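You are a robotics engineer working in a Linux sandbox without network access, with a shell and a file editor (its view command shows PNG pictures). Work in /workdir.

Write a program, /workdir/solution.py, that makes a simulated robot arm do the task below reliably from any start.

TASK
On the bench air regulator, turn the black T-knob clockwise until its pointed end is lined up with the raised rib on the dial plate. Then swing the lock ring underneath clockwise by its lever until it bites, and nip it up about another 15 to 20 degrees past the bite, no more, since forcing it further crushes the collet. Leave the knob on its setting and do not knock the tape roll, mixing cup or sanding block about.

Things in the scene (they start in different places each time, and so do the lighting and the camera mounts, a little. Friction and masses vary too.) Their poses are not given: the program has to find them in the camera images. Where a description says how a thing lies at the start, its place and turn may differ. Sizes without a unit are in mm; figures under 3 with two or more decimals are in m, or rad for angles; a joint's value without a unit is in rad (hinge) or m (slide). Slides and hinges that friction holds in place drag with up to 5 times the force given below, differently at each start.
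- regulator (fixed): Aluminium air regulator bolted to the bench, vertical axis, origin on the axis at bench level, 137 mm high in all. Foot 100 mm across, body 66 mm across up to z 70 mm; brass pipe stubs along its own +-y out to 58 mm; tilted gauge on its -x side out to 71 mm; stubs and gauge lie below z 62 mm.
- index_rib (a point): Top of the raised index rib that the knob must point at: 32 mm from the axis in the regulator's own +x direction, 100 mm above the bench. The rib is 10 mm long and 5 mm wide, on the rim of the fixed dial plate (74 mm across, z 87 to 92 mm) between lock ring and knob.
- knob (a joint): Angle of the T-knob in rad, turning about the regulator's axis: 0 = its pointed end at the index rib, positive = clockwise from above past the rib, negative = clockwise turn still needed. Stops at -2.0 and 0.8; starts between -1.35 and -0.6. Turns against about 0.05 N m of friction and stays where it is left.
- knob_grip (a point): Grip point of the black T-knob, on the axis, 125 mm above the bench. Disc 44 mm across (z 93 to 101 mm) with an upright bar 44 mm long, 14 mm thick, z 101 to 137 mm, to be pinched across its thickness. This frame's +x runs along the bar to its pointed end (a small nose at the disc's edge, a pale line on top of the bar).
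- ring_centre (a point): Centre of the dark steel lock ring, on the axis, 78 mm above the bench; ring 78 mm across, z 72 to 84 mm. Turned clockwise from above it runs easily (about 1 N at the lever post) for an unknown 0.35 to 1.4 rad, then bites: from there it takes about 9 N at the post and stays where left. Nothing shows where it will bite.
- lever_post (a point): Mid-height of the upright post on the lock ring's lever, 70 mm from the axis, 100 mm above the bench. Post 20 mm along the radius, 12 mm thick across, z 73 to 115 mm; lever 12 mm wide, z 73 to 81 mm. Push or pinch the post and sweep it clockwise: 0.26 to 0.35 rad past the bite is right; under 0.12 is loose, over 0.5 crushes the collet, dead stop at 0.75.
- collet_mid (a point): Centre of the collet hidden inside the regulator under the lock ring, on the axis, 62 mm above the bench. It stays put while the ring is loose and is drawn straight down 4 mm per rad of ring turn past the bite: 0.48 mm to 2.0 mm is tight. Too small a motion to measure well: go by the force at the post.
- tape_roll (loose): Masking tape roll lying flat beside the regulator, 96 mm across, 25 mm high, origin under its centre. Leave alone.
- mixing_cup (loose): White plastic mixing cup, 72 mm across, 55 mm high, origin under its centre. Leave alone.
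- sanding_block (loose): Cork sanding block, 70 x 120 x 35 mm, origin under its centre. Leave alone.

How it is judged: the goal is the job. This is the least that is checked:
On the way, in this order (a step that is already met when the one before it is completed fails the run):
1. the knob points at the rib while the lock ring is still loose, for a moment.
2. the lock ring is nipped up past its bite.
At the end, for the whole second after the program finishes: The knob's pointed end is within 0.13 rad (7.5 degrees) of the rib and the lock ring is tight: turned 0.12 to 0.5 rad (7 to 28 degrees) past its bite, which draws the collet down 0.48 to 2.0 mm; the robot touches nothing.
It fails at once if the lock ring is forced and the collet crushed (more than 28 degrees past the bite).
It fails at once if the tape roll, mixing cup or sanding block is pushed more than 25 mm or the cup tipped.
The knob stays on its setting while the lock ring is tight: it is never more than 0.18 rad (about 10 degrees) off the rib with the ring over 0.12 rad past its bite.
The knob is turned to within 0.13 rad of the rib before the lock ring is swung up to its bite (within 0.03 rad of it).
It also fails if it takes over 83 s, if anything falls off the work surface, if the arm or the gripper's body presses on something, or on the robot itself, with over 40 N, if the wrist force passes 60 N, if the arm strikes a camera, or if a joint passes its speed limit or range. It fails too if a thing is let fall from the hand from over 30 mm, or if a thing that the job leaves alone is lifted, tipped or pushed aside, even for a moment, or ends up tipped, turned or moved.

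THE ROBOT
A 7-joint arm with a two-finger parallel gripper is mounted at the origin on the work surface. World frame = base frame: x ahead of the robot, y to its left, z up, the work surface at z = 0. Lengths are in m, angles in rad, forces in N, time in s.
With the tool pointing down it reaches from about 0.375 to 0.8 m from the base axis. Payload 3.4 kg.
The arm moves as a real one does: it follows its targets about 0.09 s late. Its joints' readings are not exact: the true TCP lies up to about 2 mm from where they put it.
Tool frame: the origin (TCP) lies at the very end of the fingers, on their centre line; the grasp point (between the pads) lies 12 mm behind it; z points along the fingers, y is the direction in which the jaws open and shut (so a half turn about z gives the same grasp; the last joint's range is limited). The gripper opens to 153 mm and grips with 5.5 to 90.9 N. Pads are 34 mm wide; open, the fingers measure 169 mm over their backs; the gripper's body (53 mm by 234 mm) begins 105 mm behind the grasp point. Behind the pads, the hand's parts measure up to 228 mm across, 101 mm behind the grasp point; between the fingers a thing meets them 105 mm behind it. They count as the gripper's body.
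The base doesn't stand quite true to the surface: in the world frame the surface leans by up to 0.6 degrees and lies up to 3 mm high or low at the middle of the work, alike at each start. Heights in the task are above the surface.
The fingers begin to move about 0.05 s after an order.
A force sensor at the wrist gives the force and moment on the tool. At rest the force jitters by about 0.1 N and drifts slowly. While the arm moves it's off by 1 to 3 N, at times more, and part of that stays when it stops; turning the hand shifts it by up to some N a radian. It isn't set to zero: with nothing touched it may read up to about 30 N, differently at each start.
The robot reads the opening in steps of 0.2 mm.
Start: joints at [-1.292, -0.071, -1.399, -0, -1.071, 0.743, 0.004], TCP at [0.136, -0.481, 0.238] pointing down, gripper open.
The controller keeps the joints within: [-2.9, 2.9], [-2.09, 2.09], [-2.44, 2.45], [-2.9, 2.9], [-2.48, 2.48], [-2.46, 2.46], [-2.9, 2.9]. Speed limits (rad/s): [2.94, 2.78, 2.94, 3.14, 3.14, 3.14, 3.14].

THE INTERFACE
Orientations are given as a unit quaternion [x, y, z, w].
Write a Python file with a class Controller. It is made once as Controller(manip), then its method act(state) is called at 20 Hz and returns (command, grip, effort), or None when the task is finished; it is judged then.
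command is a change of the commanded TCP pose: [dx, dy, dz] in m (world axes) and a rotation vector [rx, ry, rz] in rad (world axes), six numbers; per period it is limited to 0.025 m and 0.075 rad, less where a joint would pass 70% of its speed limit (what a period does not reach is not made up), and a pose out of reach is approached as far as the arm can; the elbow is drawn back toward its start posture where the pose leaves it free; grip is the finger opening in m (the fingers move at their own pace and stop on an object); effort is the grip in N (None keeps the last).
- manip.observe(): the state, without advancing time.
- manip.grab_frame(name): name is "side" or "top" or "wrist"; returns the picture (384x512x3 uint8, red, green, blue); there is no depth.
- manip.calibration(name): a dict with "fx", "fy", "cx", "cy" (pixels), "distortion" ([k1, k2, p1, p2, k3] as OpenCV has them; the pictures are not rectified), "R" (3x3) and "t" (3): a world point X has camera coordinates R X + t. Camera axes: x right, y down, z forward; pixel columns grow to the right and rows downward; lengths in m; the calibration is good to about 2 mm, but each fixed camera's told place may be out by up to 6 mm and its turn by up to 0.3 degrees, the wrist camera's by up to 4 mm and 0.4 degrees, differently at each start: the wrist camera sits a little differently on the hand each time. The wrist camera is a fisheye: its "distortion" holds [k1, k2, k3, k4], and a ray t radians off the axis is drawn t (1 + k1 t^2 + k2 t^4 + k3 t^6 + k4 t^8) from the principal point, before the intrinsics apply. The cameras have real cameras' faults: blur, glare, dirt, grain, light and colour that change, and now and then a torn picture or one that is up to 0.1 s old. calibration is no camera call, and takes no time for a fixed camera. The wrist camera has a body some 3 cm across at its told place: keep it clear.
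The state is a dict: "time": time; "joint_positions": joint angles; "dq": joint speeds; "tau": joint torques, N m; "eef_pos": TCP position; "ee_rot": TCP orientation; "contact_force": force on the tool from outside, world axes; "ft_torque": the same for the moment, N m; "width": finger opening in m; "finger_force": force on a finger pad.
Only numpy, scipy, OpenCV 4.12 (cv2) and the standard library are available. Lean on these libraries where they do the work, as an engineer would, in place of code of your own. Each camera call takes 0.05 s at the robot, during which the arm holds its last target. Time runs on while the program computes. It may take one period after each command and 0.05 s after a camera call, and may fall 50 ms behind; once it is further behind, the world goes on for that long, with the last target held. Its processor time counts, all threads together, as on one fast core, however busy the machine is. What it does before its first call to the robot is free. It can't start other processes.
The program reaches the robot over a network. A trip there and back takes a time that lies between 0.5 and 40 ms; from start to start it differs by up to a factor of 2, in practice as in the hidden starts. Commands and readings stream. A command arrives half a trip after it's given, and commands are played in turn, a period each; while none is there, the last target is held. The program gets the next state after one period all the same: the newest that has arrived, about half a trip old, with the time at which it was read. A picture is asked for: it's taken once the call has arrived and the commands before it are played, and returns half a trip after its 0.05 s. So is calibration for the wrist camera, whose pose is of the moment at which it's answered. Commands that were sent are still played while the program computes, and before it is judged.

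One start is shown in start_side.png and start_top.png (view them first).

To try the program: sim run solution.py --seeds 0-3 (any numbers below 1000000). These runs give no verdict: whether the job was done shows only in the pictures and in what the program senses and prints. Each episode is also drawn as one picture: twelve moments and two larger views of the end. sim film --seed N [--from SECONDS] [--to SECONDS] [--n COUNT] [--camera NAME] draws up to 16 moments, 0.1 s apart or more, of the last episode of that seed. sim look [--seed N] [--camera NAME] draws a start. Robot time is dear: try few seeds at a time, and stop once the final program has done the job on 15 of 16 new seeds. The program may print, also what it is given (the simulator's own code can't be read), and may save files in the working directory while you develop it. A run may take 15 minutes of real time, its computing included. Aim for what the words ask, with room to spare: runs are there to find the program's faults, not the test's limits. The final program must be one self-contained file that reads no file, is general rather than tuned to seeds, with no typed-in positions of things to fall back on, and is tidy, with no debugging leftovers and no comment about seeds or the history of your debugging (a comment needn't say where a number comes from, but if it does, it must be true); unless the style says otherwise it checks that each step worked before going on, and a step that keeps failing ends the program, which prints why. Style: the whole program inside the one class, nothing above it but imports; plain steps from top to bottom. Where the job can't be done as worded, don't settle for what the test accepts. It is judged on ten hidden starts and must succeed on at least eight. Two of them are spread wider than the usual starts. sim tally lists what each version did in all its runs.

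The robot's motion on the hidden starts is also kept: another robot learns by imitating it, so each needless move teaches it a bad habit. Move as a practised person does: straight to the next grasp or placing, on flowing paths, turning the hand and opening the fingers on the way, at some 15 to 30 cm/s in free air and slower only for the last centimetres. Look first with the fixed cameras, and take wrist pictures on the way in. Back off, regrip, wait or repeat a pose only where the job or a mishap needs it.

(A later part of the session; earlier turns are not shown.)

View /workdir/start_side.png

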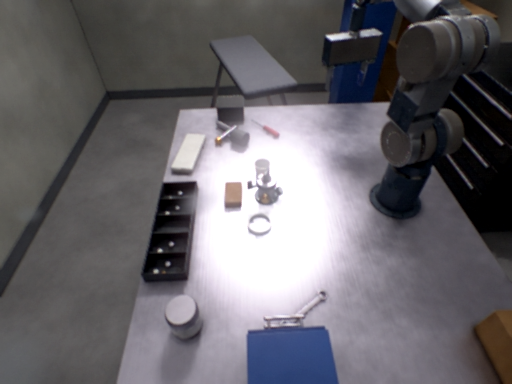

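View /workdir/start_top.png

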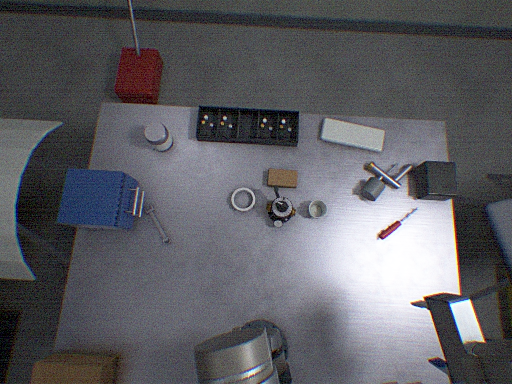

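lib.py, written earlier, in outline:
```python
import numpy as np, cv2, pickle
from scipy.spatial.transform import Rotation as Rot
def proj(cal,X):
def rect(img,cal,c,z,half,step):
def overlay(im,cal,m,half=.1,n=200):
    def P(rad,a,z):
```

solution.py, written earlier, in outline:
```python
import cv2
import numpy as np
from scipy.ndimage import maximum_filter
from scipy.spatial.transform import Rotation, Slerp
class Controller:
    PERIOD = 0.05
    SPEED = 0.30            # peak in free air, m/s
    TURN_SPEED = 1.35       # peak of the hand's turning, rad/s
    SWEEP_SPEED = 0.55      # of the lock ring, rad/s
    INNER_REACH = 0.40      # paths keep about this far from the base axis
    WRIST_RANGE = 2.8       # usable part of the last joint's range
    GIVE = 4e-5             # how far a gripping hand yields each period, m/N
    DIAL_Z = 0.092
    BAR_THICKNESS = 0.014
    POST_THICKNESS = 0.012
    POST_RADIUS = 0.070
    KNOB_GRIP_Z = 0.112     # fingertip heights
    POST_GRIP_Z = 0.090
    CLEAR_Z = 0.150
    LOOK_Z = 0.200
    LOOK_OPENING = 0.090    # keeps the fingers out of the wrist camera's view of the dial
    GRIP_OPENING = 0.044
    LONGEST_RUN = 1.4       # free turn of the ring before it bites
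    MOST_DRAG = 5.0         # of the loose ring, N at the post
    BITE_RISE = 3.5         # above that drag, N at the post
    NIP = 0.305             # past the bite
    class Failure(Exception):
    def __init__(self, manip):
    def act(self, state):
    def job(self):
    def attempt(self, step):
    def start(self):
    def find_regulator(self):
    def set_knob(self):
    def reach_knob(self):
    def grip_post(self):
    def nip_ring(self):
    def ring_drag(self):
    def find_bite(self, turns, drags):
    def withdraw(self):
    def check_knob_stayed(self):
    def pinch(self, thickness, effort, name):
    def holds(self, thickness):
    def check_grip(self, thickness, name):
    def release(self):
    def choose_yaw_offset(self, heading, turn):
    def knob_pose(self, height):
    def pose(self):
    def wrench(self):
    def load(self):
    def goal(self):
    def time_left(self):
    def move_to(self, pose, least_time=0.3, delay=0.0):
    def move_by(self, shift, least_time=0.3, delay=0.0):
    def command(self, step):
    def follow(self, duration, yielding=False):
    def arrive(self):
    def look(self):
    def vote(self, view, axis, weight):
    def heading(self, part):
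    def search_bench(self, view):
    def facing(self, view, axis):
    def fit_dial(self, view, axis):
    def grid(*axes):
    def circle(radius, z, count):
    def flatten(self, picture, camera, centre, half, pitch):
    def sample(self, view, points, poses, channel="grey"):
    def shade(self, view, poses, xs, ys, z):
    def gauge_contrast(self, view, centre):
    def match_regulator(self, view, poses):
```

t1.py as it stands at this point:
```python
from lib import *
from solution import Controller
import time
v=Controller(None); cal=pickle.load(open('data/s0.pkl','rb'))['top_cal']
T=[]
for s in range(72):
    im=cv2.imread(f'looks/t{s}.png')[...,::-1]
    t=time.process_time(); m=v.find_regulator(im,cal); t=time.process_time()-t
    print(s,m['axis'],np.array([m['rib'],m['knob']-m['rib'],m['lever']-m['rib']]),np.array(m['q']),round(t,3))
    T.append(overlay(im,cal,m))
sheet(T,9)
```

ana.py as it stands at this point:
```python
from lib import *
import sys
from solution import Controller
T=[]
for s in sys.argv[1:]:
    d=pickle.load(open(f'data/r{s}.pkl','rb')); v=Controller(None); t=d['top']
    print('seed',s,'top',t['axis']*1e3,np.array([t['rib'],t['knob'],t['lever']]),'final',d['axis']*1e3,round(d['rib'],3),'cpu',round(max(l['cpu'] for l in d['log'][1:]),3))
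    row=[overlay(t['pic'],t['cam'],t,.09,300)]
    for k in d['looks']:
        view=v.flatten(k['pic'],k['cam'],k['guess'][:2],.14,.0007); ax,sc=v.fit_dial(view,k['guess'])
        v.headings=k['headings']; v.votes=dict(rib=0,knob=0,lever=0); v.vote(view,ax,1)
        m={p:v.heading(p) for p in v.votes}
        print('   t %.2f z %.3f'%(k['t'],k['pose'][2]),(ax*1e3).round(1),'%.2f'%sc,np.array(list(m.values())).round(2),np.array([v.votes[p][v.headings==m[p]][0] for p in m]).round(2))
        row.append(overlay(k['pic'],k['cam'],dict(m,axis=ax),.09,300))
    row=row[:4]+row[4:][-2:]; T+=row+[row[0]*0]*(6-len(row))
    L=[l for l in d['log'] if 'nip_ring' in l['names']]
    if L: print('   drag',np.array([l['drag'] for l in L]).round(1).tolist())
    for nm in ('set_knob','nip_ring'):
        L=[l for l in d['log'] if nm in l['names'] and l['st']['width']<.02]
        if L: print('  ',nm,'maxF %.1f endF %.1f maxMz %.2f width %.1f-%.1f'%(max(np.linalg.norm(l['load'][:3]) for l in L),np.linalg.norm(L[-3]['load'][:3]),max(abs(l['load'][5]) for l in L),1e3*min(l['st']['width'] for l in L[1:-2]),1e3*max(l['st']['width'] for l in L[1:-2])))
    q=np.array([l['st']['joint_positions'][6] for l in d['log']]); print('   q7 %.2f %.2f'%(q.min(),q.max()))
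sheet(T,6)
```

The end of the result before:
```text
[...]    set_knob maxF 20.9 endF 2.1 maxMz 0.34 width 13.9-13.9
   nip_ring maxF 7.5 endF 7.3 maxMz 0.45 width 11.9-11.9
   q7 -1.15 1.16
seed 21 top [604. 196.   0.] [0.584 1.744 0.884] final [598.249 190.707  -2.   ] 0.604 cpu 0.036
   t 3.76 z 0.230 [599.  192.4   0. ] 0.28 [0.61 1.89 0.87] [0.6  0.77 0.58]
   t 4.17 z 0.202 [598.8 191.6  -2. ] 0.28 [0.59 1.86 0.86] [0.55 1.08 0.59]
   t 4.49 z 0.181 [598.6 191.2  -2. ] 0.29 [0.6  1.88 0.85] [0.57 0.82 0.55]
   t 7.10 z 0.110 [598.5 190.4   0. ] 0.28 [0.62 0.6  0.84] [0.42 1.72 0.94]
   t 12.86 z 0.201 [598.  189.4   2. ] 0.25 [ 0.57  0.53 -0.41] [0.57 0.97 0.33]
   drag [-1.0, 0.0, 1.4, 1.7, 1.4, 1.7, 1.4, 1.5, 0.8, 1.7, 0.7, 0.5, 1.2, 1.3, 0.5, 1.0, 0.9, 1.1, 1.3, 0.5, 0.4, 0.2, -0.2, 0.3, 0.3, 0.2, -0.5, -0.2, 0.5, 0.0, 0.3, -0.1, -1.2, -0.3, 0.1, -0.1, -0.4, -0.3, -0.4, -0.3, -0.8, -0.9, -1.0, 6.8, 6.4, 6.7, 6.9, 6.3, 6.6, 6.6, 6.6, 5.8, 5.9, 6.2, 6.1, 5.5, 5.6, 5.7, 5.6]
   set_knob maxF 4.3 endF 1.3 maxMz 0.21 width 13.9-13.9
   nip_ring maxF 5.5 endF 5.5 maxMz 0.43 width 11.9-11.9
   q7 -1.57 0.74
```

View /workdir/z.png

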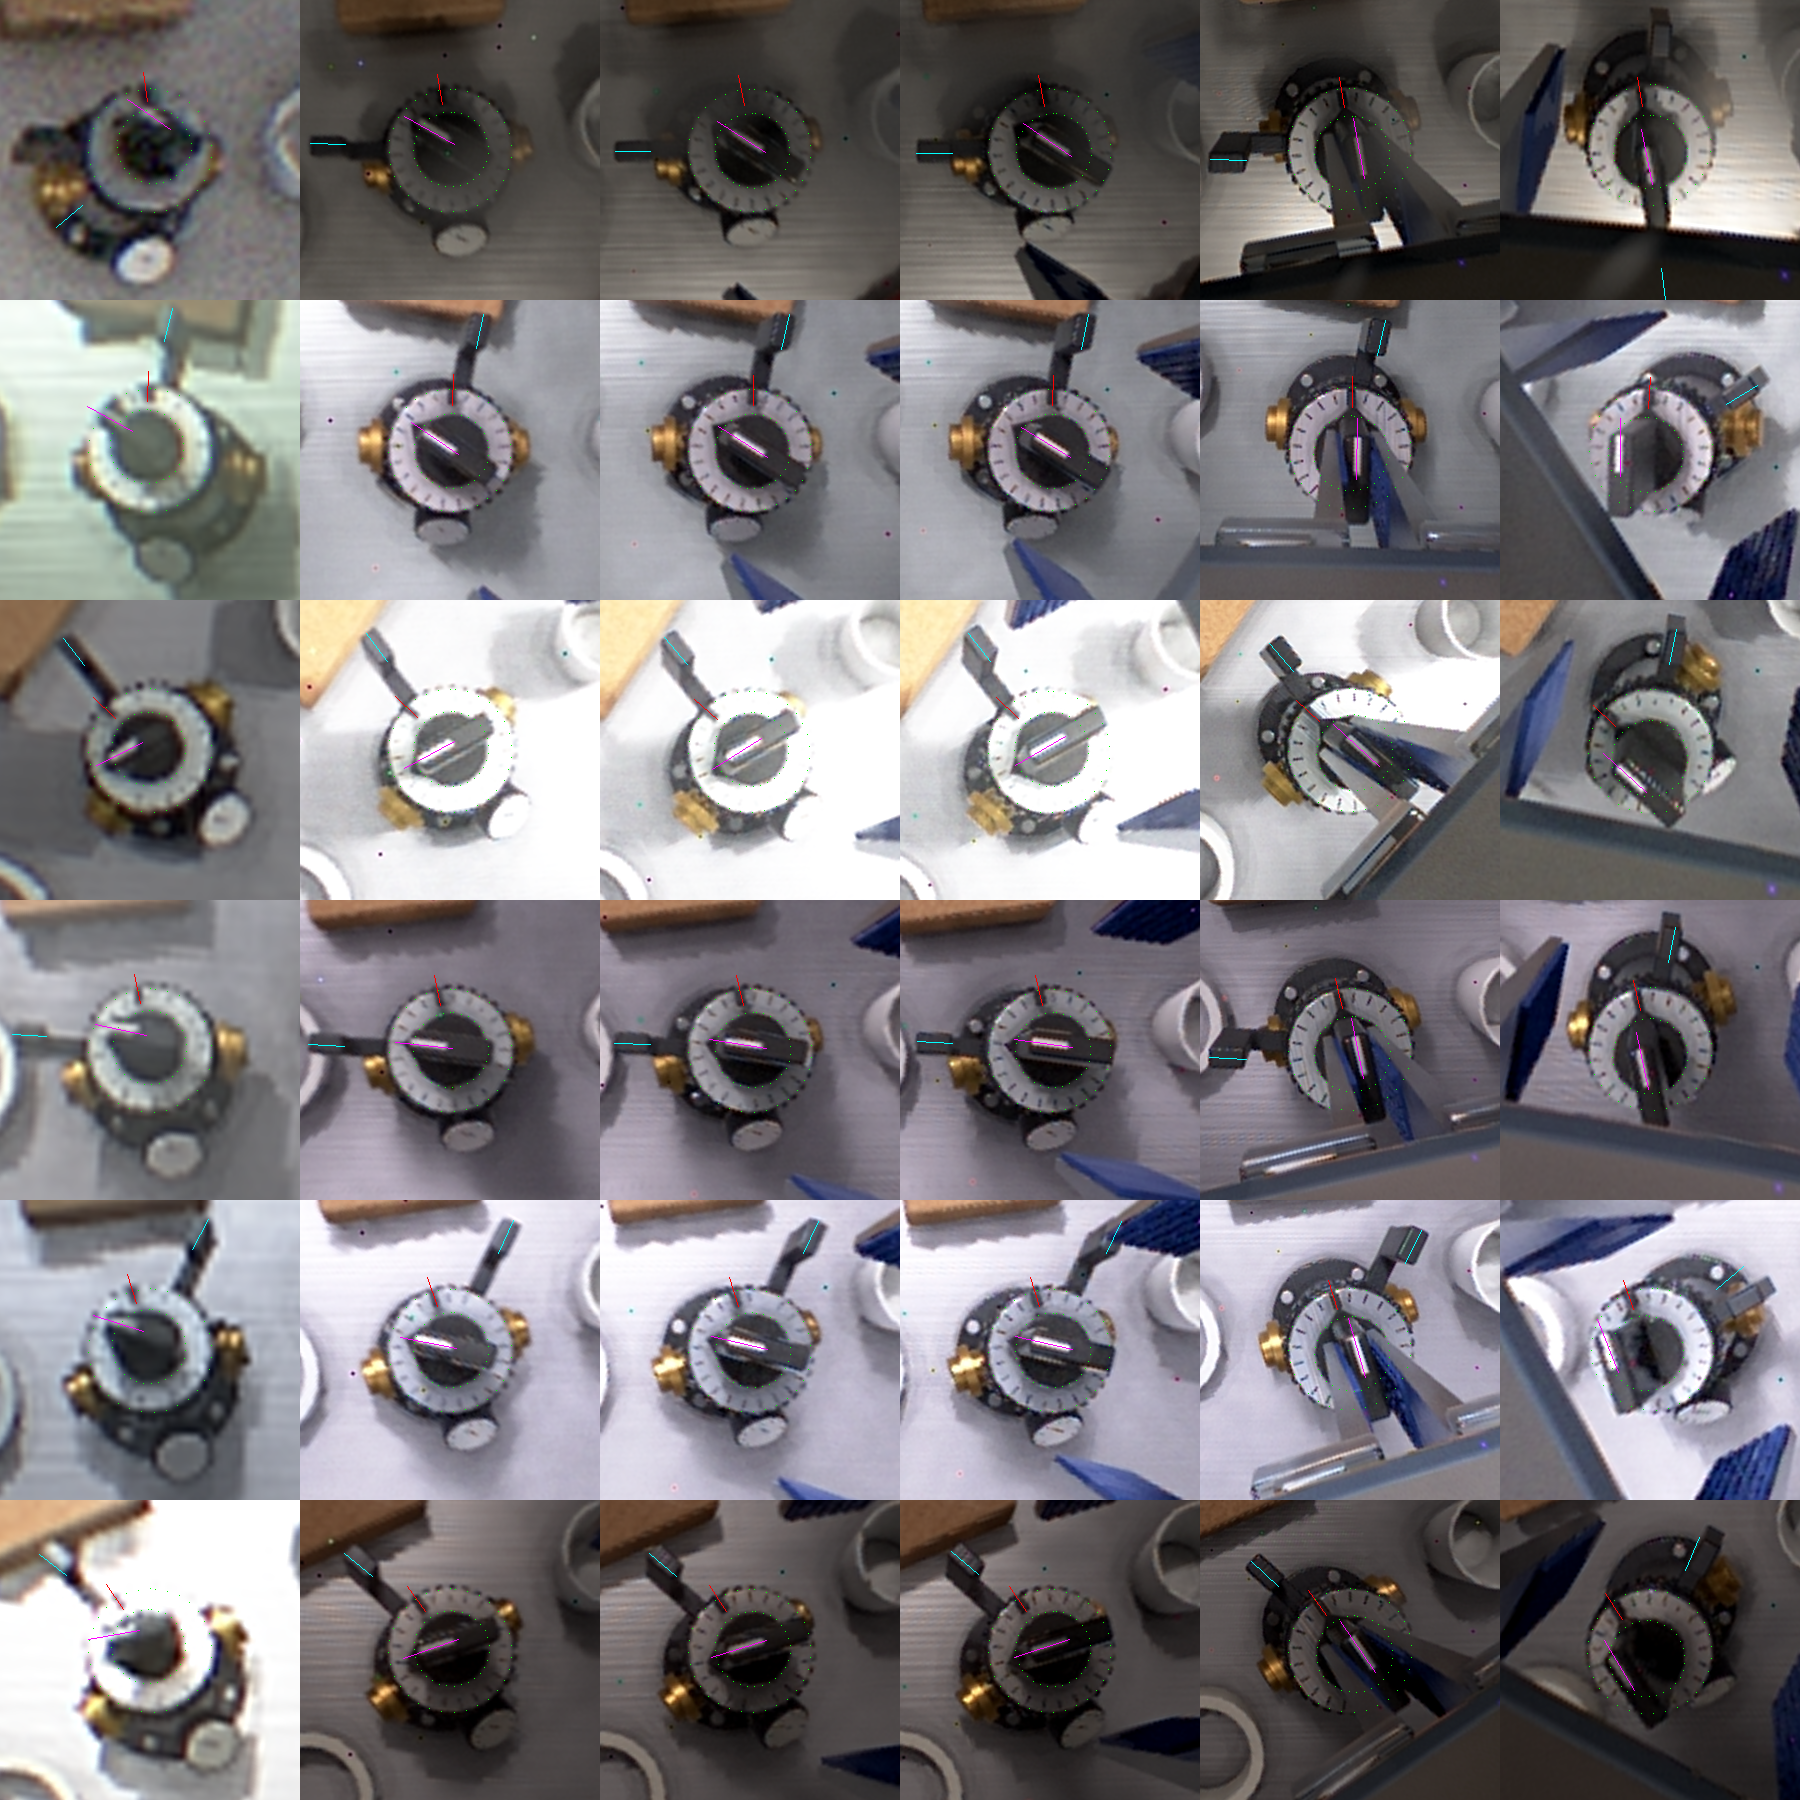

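```bash
cd /workdir; for s in $(seq 72 233); do p=$(sim look --seed $s --camera top | awk '{print $2}'); mv $p looks/t$s.png; done
cat > t1.py <<'E'
from lib import *
from solution import Controller
import sys
cal=pickle.load(open('data/s0.pkl','rb'))['top_cal']
class M:
    def calibration(s,n): return cal
    def grab_frame(s,n): return s.im
T=[];R=[]
for s in range(72,234):
    m=M(); m.im=cv2.imread(f'looks/t{s}.png')[...,::-1]; v=Controller(m)
    try: v.find_regulator()
    except Exception as e: print(s,e); T.append(cv2.resize(m.im,(130,130))); continue
    r=dict(axis=v.axis,**{k:v.heading(k) for k in v.votes}); f=v.headings.mean()
    R.append([s,*v.axis[:2],f,r['rib']-f,r['knob']-f,r['lever']-f,r['lever']])
    o=overlay(m.im,cal,r,.09,130); cv2.putText(o,str(s),(0,10),0,.4,(255,255,0)); T.append(o)
R=np.array(R); print(R.min(0),R.max(0),np.hypot(R[:,1],R[:,2]).min()); print(R[(abs(R[:,3])>1.1)|(abs(R[:,4])>.2)|(R[:,5]<.4)|(R[:,5]>1.55)|(abs(R[:,6]-.4)>1.3)])
sheet(T,14)
E
python3 t1.py
cat > prof.py <<'E'
from lib import *
import sys
T=[]
for s in sys.argv[1:]:
    L=pickle.load(open(f'data/r{s}.pkl','rb'))['log']
    t=np.array([l['st']['time'] for l in L]);p=np.array([l['pose'] for l in L]);v=np.diff(p,axis=0)/np.diff(t)[:,None]
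    im=np.full((330,1600,3),255,np.uint8)
    for k in range(16): cv2.line(im,(k*110,0),(k*110,330),(220,220,220))
    for y,c in ((np.linalg.norm(v[:,:3],axis=1)*1000,(255,0,0)),(abs(v[:,3])*200,(0,0,255)),(p[1:,2]*1000,(0,160,0)),(np.array([l['st']['width'] for l in L[1:]])*1000,(0,0,0)),(np.array([np.linalg.norm(l['load'][:3]) for l in L[1:]])*10,(255,160,0))):
        cv2.polylines(im,[np.int32(np.c_[t[1:]*110,325-y])],False,c,1,cv2.LINE_AA)
    T.append(im)
sheet(T,1,'z2.png')
E
python3 prof.py 0 59 61
```

View /workdir/z.png

View /workdir/z2.png

```text
[72.     0.425 -0.242 -0.996 -0.05   0.47  -2.84  -3.422] [233.      0.641   0.234   0.889   0.45    1.37    2.88    2.224] 0.4307261310856354
[[ 84.      0.586  -0.048   0.836   0.06    1.15   -1.26   -0.424]
 [ 91.      0.601   0.164  -0.002   0.45    0.89    0.08    0.078]
 [ 99.      0.59   -0.067  -0.682   0.      0.96   -2.74   -3.422]
 [122.      0.618  -0.118  -0.368   0.      0.7    -2.84   -3.208]
 [144.      0.572  -0.239  -0.839   0.      1.05    2.88    2.041]
 [194.      0.555   0.203   0.47    0.32    0.68   -0.31    0.16 ]
 [225.      0.581   0.043  -0.263   0.01    0.91   -2.75   -3.013]]
```

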